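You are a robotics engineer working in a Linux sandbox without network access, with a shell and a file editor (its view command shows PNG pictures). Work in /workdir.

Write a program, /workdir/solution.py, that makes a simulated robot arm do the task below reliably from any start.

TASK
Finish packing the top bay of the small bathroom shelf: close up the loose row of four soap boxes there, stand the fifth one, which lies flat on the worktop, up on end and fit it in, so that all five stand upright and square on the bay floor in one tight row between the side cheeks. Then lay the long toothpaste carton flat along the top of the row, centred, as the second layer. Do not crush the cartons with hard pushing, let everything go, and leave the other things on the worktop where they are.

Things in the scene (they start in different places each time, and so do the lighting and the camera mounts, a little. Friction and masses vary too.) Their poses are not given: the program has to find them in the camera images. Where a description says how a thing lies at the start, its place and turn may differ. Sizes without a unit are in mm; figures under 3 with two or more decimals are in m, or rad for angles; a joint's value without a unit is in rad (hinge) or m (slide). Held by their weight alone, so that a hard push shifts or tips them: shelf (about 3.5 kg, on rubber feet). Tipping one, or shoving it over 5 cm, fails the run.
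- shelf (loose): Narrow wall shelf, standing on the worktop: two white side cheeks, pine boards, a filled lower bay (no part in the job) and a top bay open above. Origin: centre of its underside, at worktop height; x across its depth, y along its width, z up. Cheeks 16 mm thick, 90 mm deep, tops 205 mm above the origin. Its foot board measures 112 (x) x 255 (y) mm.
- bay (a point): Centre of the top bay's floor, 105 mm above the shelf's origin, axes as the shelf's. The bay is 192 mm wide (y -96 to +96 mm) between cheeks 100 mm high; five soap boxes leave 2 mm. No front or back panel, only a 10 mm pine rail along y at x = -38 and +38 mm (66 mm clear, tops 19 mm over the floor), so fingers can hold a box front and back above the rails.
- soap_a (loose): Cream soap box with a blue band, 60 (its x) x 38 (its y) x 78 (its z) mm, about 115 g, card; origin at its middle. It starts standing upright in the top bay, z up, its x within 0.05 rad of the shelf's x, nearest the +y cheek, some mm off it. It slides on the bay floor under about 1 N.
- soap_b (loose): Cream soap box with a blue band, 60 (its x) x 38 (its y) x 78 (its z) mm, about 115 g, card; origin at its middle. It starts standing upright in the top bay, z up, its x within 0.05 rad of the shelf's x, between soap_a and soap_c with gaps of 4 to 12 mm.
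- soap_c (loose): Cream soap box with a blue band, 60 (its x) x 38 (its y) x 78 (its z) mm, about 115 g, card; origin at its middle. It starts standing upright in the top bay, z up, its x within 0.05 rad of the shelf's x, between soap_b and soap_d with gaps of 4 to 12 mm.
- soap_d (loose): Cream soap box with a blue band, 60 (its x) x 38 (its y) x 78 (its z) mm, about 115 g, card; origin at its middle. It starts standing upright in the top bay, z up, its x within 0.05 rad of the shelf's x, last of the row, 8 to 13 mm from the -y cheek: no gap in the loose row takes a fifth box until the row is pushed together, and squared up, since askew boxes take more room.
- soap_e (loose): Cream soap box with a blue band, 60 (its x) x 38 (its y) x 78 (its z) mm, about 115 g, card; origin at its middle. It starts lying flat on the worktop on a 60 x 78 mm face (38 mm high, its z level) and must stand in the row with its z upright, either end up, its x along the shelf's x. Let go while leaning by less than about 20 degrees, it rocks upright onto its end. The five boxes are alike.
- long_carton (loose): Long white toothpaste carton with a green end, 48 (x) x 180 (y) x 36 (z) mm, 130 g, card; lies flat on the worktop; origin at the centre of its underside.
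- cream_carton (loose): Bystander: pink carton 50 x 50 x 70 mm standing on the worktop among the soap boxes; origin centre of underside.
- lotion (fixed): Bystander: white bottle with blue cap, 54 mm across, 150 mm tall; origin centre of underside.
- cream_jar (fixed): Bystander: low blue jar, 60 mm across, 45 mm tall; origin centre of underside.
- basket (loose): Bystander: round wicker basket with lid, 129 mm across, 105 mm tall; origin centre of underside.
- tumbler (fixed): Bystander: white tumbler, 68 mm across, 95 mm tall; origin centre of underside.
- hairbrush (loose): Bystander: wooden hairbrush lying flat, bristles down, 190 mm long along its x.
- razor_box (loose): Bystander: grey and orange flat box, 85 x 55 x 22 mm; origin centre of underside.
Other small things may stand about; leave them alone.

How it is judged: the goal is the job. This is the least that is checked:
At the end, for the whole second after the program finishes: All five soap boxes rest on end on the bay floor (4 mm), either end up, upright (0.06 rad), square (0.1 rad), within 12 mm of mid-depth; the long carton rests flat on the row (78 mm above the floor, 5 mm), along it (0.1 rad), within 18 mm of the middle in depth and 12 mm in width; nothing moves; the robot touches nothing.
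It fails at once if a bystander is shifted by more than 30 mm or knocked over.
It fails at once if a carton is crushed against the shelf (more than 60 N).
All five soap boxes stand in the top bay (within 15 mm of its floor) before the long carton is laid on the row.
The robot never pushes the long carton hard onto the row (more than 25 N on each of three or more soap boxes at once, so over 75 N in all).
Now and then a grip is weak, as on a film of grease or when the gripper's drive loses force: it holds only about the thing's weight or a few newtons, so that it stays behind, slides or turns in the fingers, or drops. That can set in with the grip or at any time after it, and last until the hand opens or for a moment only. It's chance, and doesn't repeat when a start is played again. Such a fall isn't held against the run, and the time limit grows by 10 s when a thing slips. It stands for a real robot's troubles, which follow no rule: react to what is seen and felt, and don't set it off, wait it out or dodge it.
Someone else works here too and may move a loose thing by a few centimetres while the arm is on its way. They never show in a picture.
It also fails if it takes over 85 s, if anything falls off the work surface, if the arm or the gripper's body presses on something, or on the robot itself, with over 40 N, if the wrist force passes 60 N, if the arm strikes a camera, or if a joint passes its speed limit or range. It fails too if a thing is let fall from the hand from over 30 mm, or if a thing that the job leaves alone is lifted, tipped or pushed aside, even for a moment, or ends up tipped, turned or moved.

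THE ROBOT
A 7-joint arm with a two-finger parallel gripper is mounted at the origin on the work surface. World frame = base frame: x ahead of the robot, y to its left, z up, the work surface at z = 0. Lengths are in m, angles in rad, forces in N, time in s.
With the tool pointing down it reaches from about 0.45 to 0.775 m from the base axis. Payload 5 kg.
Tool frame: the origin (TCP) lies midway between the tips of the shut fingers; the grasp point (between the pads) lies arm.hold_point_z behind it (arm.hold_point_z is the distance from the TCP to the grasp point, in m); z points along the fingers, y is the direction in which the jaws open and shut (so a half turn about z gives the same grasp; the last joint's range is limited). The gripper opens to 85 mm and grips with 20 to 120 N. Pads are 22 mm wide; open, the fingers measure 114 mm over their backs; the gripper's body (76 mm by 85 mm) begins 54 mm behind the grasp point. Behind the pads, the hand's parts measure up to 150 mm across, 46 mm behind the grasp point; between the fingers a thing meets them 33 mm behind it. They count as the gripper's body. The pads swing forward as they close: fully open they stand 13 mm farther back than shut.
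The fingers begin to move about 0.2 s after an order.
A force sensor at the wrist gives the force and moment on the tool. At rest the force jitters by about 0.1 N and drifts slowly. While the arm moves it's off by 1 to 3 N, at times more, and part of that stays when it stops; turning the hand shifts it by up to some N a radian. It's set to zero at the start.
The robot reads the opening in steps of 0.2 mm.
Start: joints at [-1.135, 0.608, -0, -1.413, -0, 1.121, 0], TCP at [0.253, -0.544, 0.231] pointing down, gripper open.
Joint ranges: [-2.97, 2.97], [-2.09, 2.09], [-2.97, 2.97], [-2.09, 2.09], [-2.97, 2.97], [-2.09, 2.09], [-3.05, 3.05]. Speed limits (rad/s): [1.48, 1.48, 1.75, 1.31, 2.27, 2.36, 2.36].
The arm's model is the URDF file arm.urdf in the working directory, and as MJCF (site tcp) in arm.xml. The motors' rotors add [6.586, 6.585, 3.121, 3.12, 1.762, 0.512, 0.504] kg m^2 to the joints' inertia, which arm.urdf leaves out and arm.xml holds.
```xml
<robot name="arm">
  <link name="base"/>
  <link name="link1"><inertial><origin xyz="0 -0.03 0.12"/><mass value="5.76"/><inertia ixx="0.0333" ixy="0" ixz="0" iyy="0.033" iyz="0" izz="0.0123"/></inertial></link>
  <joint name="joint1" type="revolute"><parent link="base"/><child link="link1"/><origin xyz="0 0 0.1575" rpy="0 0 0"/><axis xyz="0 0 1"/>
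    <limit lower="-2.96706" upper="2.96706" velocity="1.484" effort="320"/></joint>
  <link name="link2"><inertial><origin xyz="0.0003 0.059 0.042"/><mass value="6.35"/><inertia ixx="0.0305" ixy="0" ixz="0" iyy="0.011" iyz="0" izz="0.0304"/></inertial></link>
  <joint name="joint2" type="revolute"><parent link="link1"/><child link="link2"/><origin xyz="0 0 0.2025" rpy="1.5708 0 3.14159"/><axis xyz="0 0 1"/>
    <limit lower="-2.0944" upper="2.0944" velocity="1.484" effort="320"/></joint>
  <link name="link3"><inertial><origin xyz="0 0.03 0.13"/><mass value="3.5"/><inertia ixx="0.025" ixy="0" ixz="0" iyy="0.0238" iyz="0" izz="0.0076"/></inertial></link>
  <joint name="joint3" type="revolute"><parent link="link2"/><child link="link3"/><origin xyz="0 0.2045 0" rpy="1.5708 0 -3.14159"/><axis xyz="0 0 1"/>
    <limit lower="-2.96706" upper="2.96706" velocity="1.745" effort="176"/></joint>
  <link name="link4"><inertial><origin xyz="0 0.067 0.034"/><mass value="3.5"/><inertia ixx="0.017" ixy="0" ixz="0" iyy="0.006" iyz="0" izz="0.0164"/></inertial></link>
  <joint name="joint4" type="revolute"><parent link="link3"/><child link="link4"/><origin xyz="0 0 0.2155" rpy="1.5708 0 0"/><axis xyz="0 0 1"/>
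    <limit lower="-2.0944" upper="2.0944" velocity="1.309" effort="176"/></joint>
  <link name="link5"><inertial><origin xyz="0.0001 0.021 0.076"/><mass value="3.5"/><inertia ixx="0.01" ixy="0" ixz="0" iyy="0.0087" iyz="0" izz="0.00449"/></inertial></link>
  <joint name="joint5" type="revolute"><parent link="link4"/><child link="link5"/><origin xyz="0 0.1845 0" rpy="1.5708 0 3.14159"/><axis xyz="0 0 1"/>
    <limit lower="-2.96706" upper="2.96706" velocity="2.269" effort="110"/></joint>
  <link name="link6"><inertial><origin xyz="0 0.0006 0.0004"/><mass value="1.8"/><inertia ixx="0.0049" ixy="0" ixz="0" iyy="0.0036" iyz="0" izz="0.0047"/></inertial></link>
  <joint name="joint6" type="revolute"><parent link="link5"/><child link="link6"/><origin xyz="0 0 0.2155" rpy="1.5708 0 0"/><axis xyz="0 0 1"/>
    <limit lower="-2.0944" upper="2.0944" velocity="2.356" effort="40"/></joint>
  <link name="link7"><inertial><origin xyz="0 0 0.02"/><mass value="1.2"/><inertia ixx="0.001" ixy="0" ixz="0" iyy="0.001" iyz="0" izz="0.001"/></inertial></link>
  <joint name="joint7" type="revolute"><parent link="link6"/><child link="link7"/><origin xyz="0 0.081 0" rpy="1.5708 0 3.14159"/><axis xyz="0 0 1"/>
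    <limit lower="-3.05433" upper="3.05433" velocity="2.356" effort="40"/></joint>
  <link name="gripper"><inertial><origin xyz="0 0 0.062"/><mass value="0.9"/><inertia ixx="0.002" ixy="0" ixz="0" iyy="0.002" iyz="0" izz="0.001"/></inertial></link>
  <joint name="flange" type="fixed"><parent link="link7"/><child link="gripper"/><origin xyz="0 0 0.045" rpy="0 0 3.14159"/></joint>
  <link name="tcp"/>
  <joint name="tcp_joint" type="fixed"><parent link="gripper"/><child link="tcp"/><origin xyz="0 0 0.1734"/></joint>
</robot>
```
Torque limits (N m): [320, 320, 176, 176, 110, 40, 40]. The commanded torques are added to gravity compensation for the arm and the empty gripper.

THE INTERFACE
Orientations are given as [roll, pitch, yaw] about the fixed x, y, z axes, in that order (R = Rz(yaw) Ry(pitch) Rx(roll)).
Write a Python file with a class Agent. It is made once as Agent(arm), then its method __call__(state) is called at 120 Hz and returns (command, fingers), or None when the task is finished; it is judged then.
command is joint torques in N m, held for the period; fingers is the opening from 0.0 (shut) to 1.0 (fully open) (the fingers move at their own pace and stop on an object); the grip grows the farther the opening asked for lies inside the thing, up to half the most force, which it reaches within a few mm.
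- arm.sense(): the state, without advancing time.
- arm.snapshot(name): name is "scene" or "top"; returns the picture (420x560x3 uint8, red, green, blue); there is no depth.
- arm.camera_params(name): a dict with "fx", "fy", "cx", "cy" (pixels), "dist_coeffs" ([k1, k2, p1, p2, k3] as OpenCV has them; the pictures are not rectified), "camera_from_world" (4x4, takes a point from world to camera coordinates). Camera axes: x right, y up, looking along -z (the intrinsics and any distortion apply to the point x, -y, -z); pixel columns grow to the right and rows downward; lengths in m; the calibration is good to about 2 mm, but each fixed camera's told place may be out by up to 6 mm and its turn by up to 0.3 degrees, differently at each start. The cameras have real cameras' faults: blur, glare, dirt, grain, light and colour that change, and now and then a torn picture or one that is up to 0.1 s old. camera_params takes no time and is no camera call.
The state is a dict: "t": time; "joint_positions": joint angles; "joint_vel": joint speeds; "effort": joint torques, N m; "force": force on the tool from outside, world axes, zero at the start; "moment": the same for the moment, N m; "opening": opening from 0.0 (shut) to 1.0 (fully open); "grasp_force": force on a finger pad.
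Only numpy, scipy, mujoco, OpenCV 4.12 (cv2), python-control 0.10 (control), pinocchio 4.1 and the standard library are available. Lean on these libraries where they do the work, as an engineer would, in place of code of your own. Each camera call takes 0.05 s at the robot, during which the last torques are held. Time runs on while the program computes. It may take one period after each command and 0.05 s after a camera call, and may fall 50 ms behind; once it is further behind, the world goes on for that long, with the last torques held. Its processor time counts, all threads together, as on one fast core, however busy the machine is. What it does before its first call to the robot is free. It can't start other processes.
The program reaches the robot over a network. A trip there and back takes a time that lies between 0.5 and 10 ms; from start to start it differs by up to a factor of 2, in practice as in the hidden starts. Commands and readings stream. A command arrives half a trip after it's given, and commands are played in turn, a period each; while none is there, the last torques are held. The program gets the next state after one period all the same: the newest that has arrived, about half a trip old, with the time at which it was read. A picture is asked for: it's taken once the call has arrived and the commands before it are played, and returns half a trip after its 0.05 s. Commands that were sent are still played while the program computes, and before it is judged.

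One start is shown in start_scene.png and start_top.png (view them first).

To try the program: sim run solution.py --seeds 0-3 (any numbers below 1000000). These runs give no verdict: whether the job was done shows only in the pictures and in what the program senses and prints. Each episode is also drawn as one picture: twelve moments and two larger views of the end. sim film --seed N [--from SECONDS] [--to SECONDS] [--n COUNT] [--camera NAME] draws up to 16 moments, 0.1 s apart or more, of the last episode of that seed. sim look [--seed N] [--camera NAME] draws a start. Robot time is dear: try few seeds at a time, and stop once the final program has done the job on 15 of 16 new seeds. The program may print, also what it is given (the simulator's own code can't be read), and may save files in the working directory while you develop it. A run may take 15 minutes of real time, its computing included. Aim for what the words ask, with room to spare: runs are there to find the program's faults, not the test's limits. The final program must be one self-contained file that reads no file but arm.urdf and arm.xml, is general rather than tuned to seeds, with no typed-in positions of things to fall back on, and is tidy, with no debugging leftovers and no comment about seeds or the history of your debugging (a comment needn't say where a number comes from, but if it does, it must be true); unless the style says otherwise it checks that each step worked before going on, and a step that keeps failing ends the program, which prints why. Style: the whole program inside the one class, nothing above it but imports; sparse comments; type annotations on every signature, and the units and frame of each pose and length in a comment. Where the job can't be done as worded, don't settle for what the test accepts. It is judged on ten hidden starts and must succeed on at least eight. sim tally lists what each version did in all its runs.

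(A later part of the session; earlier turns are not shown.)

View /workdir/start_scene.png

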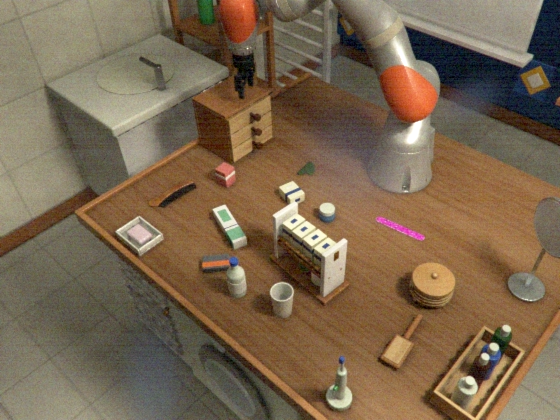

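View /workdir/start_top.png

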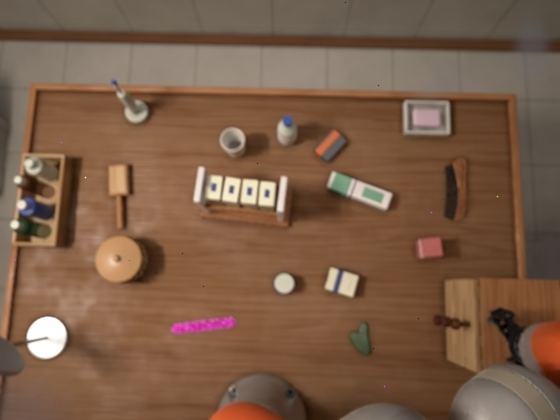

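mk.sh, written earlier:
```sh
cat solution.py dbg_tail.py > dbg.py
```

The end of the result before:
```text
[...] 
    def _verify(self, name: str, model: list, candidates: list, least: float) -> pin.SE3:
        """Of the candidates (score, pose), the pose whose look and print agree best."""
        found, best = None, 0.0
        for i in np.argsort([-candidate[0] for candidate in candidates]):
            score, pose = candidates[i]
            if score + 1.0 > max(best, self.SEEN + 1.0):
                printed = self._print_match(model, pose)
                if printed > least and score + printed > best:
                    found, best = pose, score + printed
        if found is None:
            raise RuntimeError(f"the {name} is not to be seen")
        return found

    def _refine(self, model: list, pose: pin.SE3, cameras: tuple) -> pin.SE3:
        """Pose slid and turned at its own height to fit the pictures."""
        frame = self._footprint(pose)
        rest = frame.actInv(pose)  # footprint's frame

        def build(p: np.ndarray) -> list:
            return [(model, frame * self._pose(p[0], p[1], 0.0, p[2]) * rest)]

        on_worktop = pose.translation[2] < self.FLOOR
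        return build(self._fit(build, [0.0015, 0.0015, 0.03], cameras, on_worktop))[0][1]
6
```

```bash
cd /workdir && ls && wc -l solution.py && sed -n 1,420p solution.py
```

```bash
cd /workdir && sed -n 420,830p solution.py
```

```bash
cd /workdir && sed -n 830,1300p solution.py; cat /tmp/ed.py; cat mk.sh
```

```text
arm.urdf
arm.xml
data
dbg.py
dbg_tail.py
drop.sh
drop_10.py
drop_11.py
drop_14.py
drop_17.py
drop_3.py
drop_8.py
drop_9.py
drop_tail.py
mk.sh
pics
probe.py
probe2.py
show.sh
solution.py
start_scene.png
start_top.png
1266 solution.py
from collections import Counter, deque
from collections.abc import Callable, Generator
from itertools import product
from typing import Any

import cv2
import numpy as np
import pinocchio as pin
from scipy.interpolate import CubicSpline


class Agent:
    """Packs the top bay: closes the row, stands the fifth box up, fits it in, adds the carton.

    Lengths are in m, angles in rad, forces in N, times in s. A pose is a pin.SE3 in the world
    frame unless its comment names another. A hand pose has the tool's axes and its origin at the
    grasp point; the poses of the boxes and of the carton have their origin at the middle.
    The job is a generator that yields one torque command per period; a step that finds a fault
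    raises RuntimeError, and the job then looks at the scene again and picks the next step.
    """

    DT = 1 / 120  # s
    X, Y, Z = np.eye(3)
    CAMERAS = ("top", "scene")

    ROTORS = np.array([6.586, 6.585, 3.121, 3.12, 1.762, 0.512, 0.504])  # kg m^2
    DRAG = np.array([4.5, 4.5, 2.5, 2.5, 1.2, 0.45, 0.45])  # N m s/rad
    FREE_JOINTS = [0, 1, 3, 4, 5, 6]  # the elbow stays upright
    STROKE = 0.085  # m, between the open pads

    SOAP = np.array([0.060, 0.038, 0.078])  # m, box frame
    CARTON = np.array([0.048, 0.180, 0.036])  # m, carton frame
    FLOOR, RAIL_TOP, ROW_TOP, CHEEK_TOP = 0.105, 0.124, 0.183, 0.205  # m, shelf z
    HALF_BAY = 0.096  # m, shelf y
    LOOSE_ROW = (0.071, 0.025, -0.021, -0.0665)  # m, shelf y of boxes with middling gaps
    TIGHT_ROW = (0.077, 0.039, 0.001, -0.037)  # m, shelf y of boxes packed to the +y cheek
    SLOT = -0.076  # m, shelf y of the fifth box
    PERCH = 0.035  # m, shelf y where it stands on top of the row while the hand changes its grip
    PINCH = 0.008  # m, grasp point below its top: the knuckles stay above the cheek
    CLEAR = 0.235  # m, world z above which nothing in the way stands
    GROUND = np.mgrid[0.3:0.75:20j, -0.4:0.4:30j, 0:0:1j].reshape(3, -1).T  # m, world, in reach

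    # Paints as log ratios to the worktop: brightness, blue over red, green over red.
    PAINT = {"cream": (0.8, 0.50, 0.36), "white": (0.8, 0.70, 0.36),
             "blue": (-0.3, 1.25, 0.42), "green": (0.35, 0.90, 0.75)}
    BLUR = {"top": 1.2, "scene": 0.7}  # pixels
    SEEN, PRINTED = 0.42, 0.45  # least correlation of a thing's look, and of its print alone

    def __init__(self, arm: Any) -> None:
        cv2.setNumThreads(1)
        self.arm = arm
        self.model = pin.buildModelFromUrdf("arm.urdf")
        self.model.armature[:] = self.ROTORS
        self.model.gravity.setZero()
        self.data = self.model.createData()
        self.tcp = self.model.getFrameId("tcp")
        self._build_models()
        self.hold_z = float(arm.hold_point_z)  # m, tool z
        self.state: dict = {}
        self.forces: deque = deque(maxlen=12)  # N, world
        self.tare = np.zeros(3)  # N, world
        self.integral = np.zeros(7)  # rad s
        self.aperture = self.approach_aperture = self.STROKE  # m, asked for between the pads
        self.held: dict | None = None
        self.soap: pin.SE3 | None = None
        self.carton: pin.SE3 | None = None
        self.row_closed = self.packed = self.laid = False
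        self.job = self._job()

    def __call__(self, state: dict) -> tuple[np.ndarray, float] | None:
        self.state = state
        self.forces.append(np.asarray(state["force"]))
        torque = next(self.job, None)
        if torque is None:
            return None
        return torque, float(np.clip(self.aperture / self.STROKE, 0.0, 1.0))

    # ---------------------------------------------------------------- the job

    def _job(self) -> Generator:
        self.q = np.array(self.state["joint_positions"])  # rad, reference
        self.home = self._hand(self.q)
        self._read_cameras()
        faults: Counter = Counter()
        surveyed, unsure = False, False
        while not self.laid:
            step = self._survey if not surveyed else self._take_stock if unsure else self._next_step()
            try:
                yield from step()
                surveyed, unsure = True, False
            except RuntimeError as fault:
                name = step.__name__.strip("_").replace("_", " ")
                print(f"{self.state['t']:.1f} s, {name}: {fault}")
                faults[name] += 1
                unsure = True
                if faults[name] > 3:
                    print(f"Giving up: the step '{name}' keeps failing.")
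                    return
        yield from self._settle()
        print(f"{self.state['t']:.1f} s: five boxes in the row and the carton on top.")

    def _next_step(self) -> Callable[[], Generator]:
        if self.packed:
            return self._lay_carton
        upright = abs(self.soap.rotation[2, 2]) > 0.999
        _, y, z = self.shelf.actInv(self.soap.translation)  # m, shelf frame
        in_the_way = z > self.FLOOR and (not upright or y < self.PERCH - 0.015)
        if not self.row_closed and not in_the_way:
            return self._close_row
        return self._fit_box_in if upright and self.row_closed else self._stand_box_up

    def _survey(self) -> Generator:
        """Finds everything, makes the cameras agree and maps what stands in the way."""
        yield from self._look()
        self.row = np.c_[np.zeros(4), self.LOOSE_ROW]  # m, shelf x and y of each box
        views = self._find_shelf()
        self._calibrate({name: view.act(self.Z * self.ROW_TOP)
                         for name, view in zip(self.CAMERAS, views)})
        self._settle_shelf(views)
        self.soap = self._locate("soap box", self.soap_model, self.soap_rests[:1])
        self.carton = self._locate("carton", self.carton_model, [self.carton_rest])
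        for model, pose in ((self.soap_model, self.soap), (self.carton_model, self.carton)):
            self._calibrate({name: self._refine(model, pose, (name,)).translation
                             for name in self.CAMERAS})
        self.shelf, self.row = self._fit_shelf(self.shelf, self.row, self.CAMERAS)
        self.soap = self._refine(self.soap_model, self.soap, self.CAMERAS)
        self.carton = self._refine(self.carton_model, self.carton, self.CAMERAS)
        self._map_clutter()

    def _take_stock(self) -> Generator:
        """After a fault: frees the hand and finds the thing in work again."""
        if self.held is not None and self._holding():
            yield from self._put_back()
        self.held = None
        yield from self._open(self.approach_aperture)
        yield from self._rise()
        yield from self._look()
        work = (self.carton_model, self.carton) if self.packed else (self.soap_model, self.soap)
        if self._shelf_in_place() and self._still_there(*work):
            return
        yield from self._travel(self.home)
        yield from self._look()
        if self.packed:
            self._find_carton()
        else:
            self._find_box()

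    def _still_there(self, model: list, pose: pin.SE3) -> bool:
        seen = self._refine(model, pose, self.CAMERAS)
        return not self._moved(pose, seen, 0.005) and self._print_match(model, seen) > self.PRINTED

    def _find_carton(self) -> None:
        carton = self._carton_on_shelf((0.0, -0.13, 0.13, -0.25, 0.25), 0.12)
        if carton is None:
            if not self._shelf_in_place():
                self._settle_shelf(self._find_shelf())
            carton = self._locate("carton", self.carton_model, [self.carton_rest])
        self.carton, self.laid = carton, self._centred(carton)

    def _find_box(self) -> None:
        if not self._shelf_in_place():
            self._settle_shelf(self._find_shelf())
        if self._slot_filled():
            self._note_packed()
            return
        try:
            self.soap = self._locate("soap box", self.soap_model, self.soap_rests)
        except RuntimeError:
            self.soap = self._box_on_shelf()

    def _stand_box_up(self) -> Generator:
        """Takes the lying box from above and, tipping the hand, stands it on top of the row.

        Up there the tipped hand and the wrist are clear of everything on the worktop.
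        """
        for _ in range(3):
            yield from self._idle()
            planned = self.soap
            grasp, place, width, gap = self._plan_stand_up()
            self.aperture = width + 2 * gap
            yield from self._travel(self._shift(grasp, 0.08 * self.Z))
            yield from self._look()
            self.soap = self._follow("soap box", self.soap_model, planned)
            if not self._moved(planned, self.soap):
                break
        yield from self._grasp(self.soap * planned.actInv(grasp), width, self.soap_model, self.soap)
        yield from self._travel(self._shift(place, 0.03 * self.Z))
        yield from self._lower(0.03)
        stood = self._hand(self.q) * self.held["pose"]
        self.soap = stood = self._at_height(self._footprint(stood) * self._rest(stood),
                                            self.ROW_TOP + self.SOAP[2] / 2)
        yield from self._open(width + 0.022)
        yield from self._travel(self._shift(self._top_grasp(stood), 0.075 * self.Z))
        yield from self._look()
        seen = self._refine(self.soap_model, stood, ("scene",))
        if self._moved(stood, seen, 0.012) or self._print_match(self.soap_model, seen) < self.PRINTED:
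            raise RuntimeError("the box is not seen where it was stood")

        # The hand has put the box at a known place, which corrects the cameras.
        shift = self._calibrate({"scene": seen.translation}, stood.translation)  # m, world
        self.soap = pin.SE3(stood.rotation, seen.translation + shift)
        self.shelf = self._shift(self.shelf, shift)

    def _top_grasp(self, box: pin.SE3) -> pin.SE3:
        return self._downward(self._at_height(
            self._footprint(box), box.translation[2] + self.SOAP[2] / 2 - self.PINCH))

    def _close_row(self) -> Generator:
        """Holds the last box square and pushes the row with it against the +y cheek."""
        depth, lift = 0.013, 0.001  # m, grasp point below the box's top; box off the floor
        self.aperture = self.SOAP[0] + 0.02
        yield from self._hover_over_shelf(self._pose(y=self.row[3, 1], z=self.CLEAR + 0.04))
        across, along, _ = self.shelf.rotation.T
        start = self.row[3, 1]  # m, shelf y
        grasp = self._downward(self.shelf * self._pose(y=start, z=self.ROW_TOP - depth))
        yield from self._grasp(grasp, self.SOAP[0], give=(across,))
        yield from self._slide(self.Z, lift, 0.02, 30.0, give=(across,))
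        travel = self.TIGHT_ROW[3] - start  # m, shelf y
        pushed, _ = yield from self._slide(along, travel + 0.006, 0.03, 10.0, creep=0.011,
                                           give=(across, self.Z))
        yield from self._wait(0.15)
        yield from self._slide(-along, 0.0003, 0.01, 30.0)
        yield from self._slide(-self.Z, lift, 0.02, 4.0)
        left = self._hand(self.q).translation  # m, world
        yield from self._open(self.SOAP[0] + 0.018)
        yield from self._rise()
        yield from self._look()
        end = self._find_mark(start - 0.003, self.TIGHT_ROW[3] + 0.003)  # m, shelf y
        if end is None:
            raise RuntimeError("the pushed box is not to be seen")
        self.row[:, 1] = np.maximum(self.row[:, 1], end + self.SOAP[1] * np.arange(3, -1, -1))
        self.row[3] = self._fit_shelf(self.shelf, self.row, ("scene",), False)[1][3]

        # The pads have centred the box on the hand, which shows the cameras' error across the bay.
        seen = self.shelf.act(np.r_[self.row[3], self.ROW_TOP])  # m, world
        self.shelf = self._shift(self.shelf, self._calibrate(
            {"scene": seen}, seen + across * ((left - seen) @ across)))
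        if not pushed or self.row[3, 1] < self.TIGHT_ROW[3] - 0.006:
            raise RuntimeError("the row is not tight yet")
        self.row[:, 1], self.row_closed = self.TIGHT_ROW, True

    def _fit_box_in(self) -> Generator:
        """Takes the standing box, feels for the -y cheek with it and lowers it along the cheek."""
        hang = self.SOAP[2] - self.PINCH  # m, box's bottom below the grasp point
        self.aperture = self.SOAP[0] + 0.02
        for _ in range(3):
            planned = self.soap
            yield from self._travel(self._shift(self._top_grasp(planned), 0.075 * self.Z))
            yield from self._look()
            self.soap = self._follow("standing box", self.soap_model, planned)
            if not self._moved(planned, self.soap):
                break
        yield from self._grasp(self._top_grasp(self.soap), self.SOAP[0], self.soap_model, self.soap)

        standoff = 0.006  # m, shelf y, from the cheek
        entry = self._pose(y=self.SLOT + standoff, z=self.CLEAR + hang)  # shelf frame
        yield from self._hover_over_shelf(entry)
        across, along, _ = self.shelf.rotation.T
        yield from self._move([self._downward(self.shelf * entry * self._pose(z=-0.018))])
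        yield from self._settle()
        blocked, _ = yield from self._slide(-self.Z, self.CLEAR - 0.018 - self.ROW_TOP - 0.009,
                                            0.045, 4.0)
        if blocked:
            raise RuntimeError("the box met something above the row")
        yield from self._settle()
        touched, _ = yield from self._slide(-along, standoff + 0.01, 0.01, 2.0)
        if not touched:
            raise RuntimeError("the box did not feel the cheek")
        yield from self._slide(along, 0.0008, 0.01, 30.0)

        sidesteps = [0.003, -0.006]  # m, shelf x, tried in turn if the box lands on a rail
        nudges = [-0.0006, 0.0012]  # m, shelf y, tried in turn if it lands on its neighbour
        while True:
            height = self._hand(self.q).translation[2] - hang - self.FLOOR  # m, over the floor
            landed, gone = yield from self._slide(-self.Z, height + 0.004, 0.04, 6.0, creep=0.008,
                                                  give=(across, along))
            self._check_hold()
            height -= gone
            if height < 0.012:
                break
            if height < self.RAIL_TOP - self.FLOOR + 0.01 and sidesteps:
                direction, step = across, sidesteps.pop(0)
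            elif height > self.SOAP[2] - 0.01 and nudges:
                direction, step = along, nudges.pop(0)
            else:
                self.row_closed = False
                raise RuntimeError("the box did not reach the bay's floor")
            yield from self._slide(self.Z, 0.003, 0.03, 30.0)
            yield from self._slide(direction * np.sign(step), abs(step), 0.015, 4.0)
        yield from self._open(self.SOAP[0] + 0.018)
        yield from self._rise()
        yield from self._look()
        if not self._slot_filled() and not (landed and abs(height) < 0.002):
            raise RuntimeError("the fifth box was neither felt nor seen to reach the floor")
        self._note_packed()

    def _note_packed(self) -> None:
        self.packed, self.soap = True, None
        self.row = np.vstack([self.row, (0.0, self.SLOT)])

    def _lay_carton(self) -> Generator:
        for _ in range(3):
            yield from self._idle()
            planned = self.carton
            grasp, gap = self._plan_carton_grasp()
            self.aperture = self.CARTON[0] + 2 * gap
            yield from self._travel(self._shift(grasp, 0.07 * self.Z))
            yield from self._look()
            self.carton = self._follow("carton", self.carton_model, planned)
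            if not self._moved(planned, self.carton):
                break
        yield from self._grasp(self.carton * planned.actInv(grasp), self.CARTON[0],
                               self.carton_model, self.carton)
        in_hand = self.held["pose"]  # hand frame

        middle = self.CARTON[2] / 2  # m, carton z
        height = 0.09  # m, carton's underside over the row
        yield from self._hover_over_shelf(self._pose(z=self.ROW_TOP + height + middle), in_hand)
        yield from self._settle()
        blocked, gone = yield from self._slide(-self.Z, height - 0.032, 0.07, 5.0)
        if blocked:
            raise RuntimeError("the carton met something above the cheeks")
        height -= gone
        along = self.shelf.rotation[:, 1]
        sidesteps = [0.006, -0.012]  # m, shelf y, tried in turn if the carton lands on a cheek
        while True:
            _, gone = yield from self._slide(-self.Z, height + 0.006, 0.03, 4.0, creep=0.011)
            self._check_hold()
            height -= gone
            if height < 0.016:
                break
            if not sidesteps:
                raise RuntimeError("the carton does not go between the cheeks")
            step = sidesteps.pop(0)
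            height += (yield from self._slide(self.Z, 0.004, 0.03, 30.0))[1]
            yield from self._slide(along * np.sign(step), abs(step), 0.025, 4.0)
        yield from self._open(self.CARTON[0] + 0.02)
        yield from self._move([self._at_height(self._hand(self.q), self.CLEAR + 0.07)])
        yield from self._look()
        seen = self._carton_on_shelf((0.0,), 0.03)
        self.laid = seen is not None and self._centred(seen)
        if not self.laid:
            raise RuntimeError("the carton is not seen centred on the row")

    def _centred(self, carton: pin.SE3) -> bool:
        local = self.shelf.actInv(carton)  # shelf frame
        error = np.abs(local.translation - (0, 0, self.ROW_TOP + self.CARTON[2] / 2))  # m
        return bool(np.all(error < (0.006, 0.008, 0.006)) and abs(local.rotation[0, 1]) < 0.06)

    # ---------------------------------------------------------------- handling

    def _hover_over_shelf(self, local: pin.SE3, in_hand: pin.SE3 | None = None) -> Generator:
        """Brings the hand, or the thing at in_hand (hand frame), to local (shelf frame)."""
        goal = self.shelf * local
        yield from self._travel(self._downward(goal) if in_hand is None
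                                else self._carrying(goal, in_hand))
        yield from self._look()
        self._check_hold()
        if not self._shelf_in_place():
            raise RuntimeError("the shelf is not where it was")

    def _grasp(self, grasp: pin.SE3, width: float, model: list | None = None,
               pose: pin.SE3 | None = None, give: tuple = ()) -> Generator:
        """Comes down on grasp and grips a thing of width (m); model and pose if it is to be carried."""
        drop = self._hand(self.q).translation[2] - grasp.translation[2]  # m, world z
        self.approach_aperture = self.aperture
        yield from self._move([self._shift(grasp, drop * self.Z)])
        yield from self._settle()
        blocked, gone = yield from self._slide(-self.Z, drop, 0.07, 6.0)
        if blocked and gone < drop - 0.005:
            raise RuntimeError("the fingers met something on the way down")
        widths: deque = deque(maxlen=12)
        for tick in range(120):
            self.aperture = width + max(0.005 - 0.06 * tick * self.DT, -0.012)
            yield from self._yield_to_force((self.Z, *give))
            widths.append(self._width())
            if tick > 55 and np.ptp(widths) < 0.0005 and self.state["grasp_force"] > 15:
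                break
        if abs(self._width() - width) > 0.004:
            raise RuntimeError(f"the grip is {1000 * self._width():.0f} mm wide")
        hand = self._hand(self.q)
        self.held = {"width": width, "model": model, "from": hand,
                     "pose": None if pose is None else hand.actInv(pose)}  # hand frame

    def _width(self) -> float:
        return self.state["opening"] * self.STROKE  # m, between the pads

    def _holding(self) -> bool:
        return abs(self._width() - self.held["width"]) < 0.005

    def _check_hold(self) -> None:
        if self.held is not None and not self._holding():
            raise RuntimeError("the thing slipped out of the fingers")

    def _open(self, width: float) -> Generator:
        # width: m, between the pads
        self.held, self.aperture = None, width
        for _ in range(120):
            if self._width() > min(width, self.STROKE) - 0.006:
                return
            yield self._torque(self.q)
        raise RuntimeError("the fingers do not open")

    def _lower(self, height: float) -> Generator:
        """Lowers the held thing until it rests; height: m, world z, expected under it."""
        yield from self._settle()
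        landed, _ = yield from self._slide(-self.Z, height + 0.012, 0.04, 3.0, creep=0.02)
        self._check_hold()
        if not landed:
            yield from self._slide(-self.Z, 0.008, 0.02, 3.0)

    def _put_back(self) -> Generator:
        if self.held["model"] is not None:
            yield from self._settle()
            yield from self._slide(self.Z, max(self._safe_height() - 0.02
                                               - self._hand(self.q).translation[2], 0.0), 0.1, 20.0)
            yield from self._travel(self._shift(self.held["from"], 0.035 * self.Z))
            yield from self._lower(0.035)

    # ---------------------------------------------------------------- planning
```

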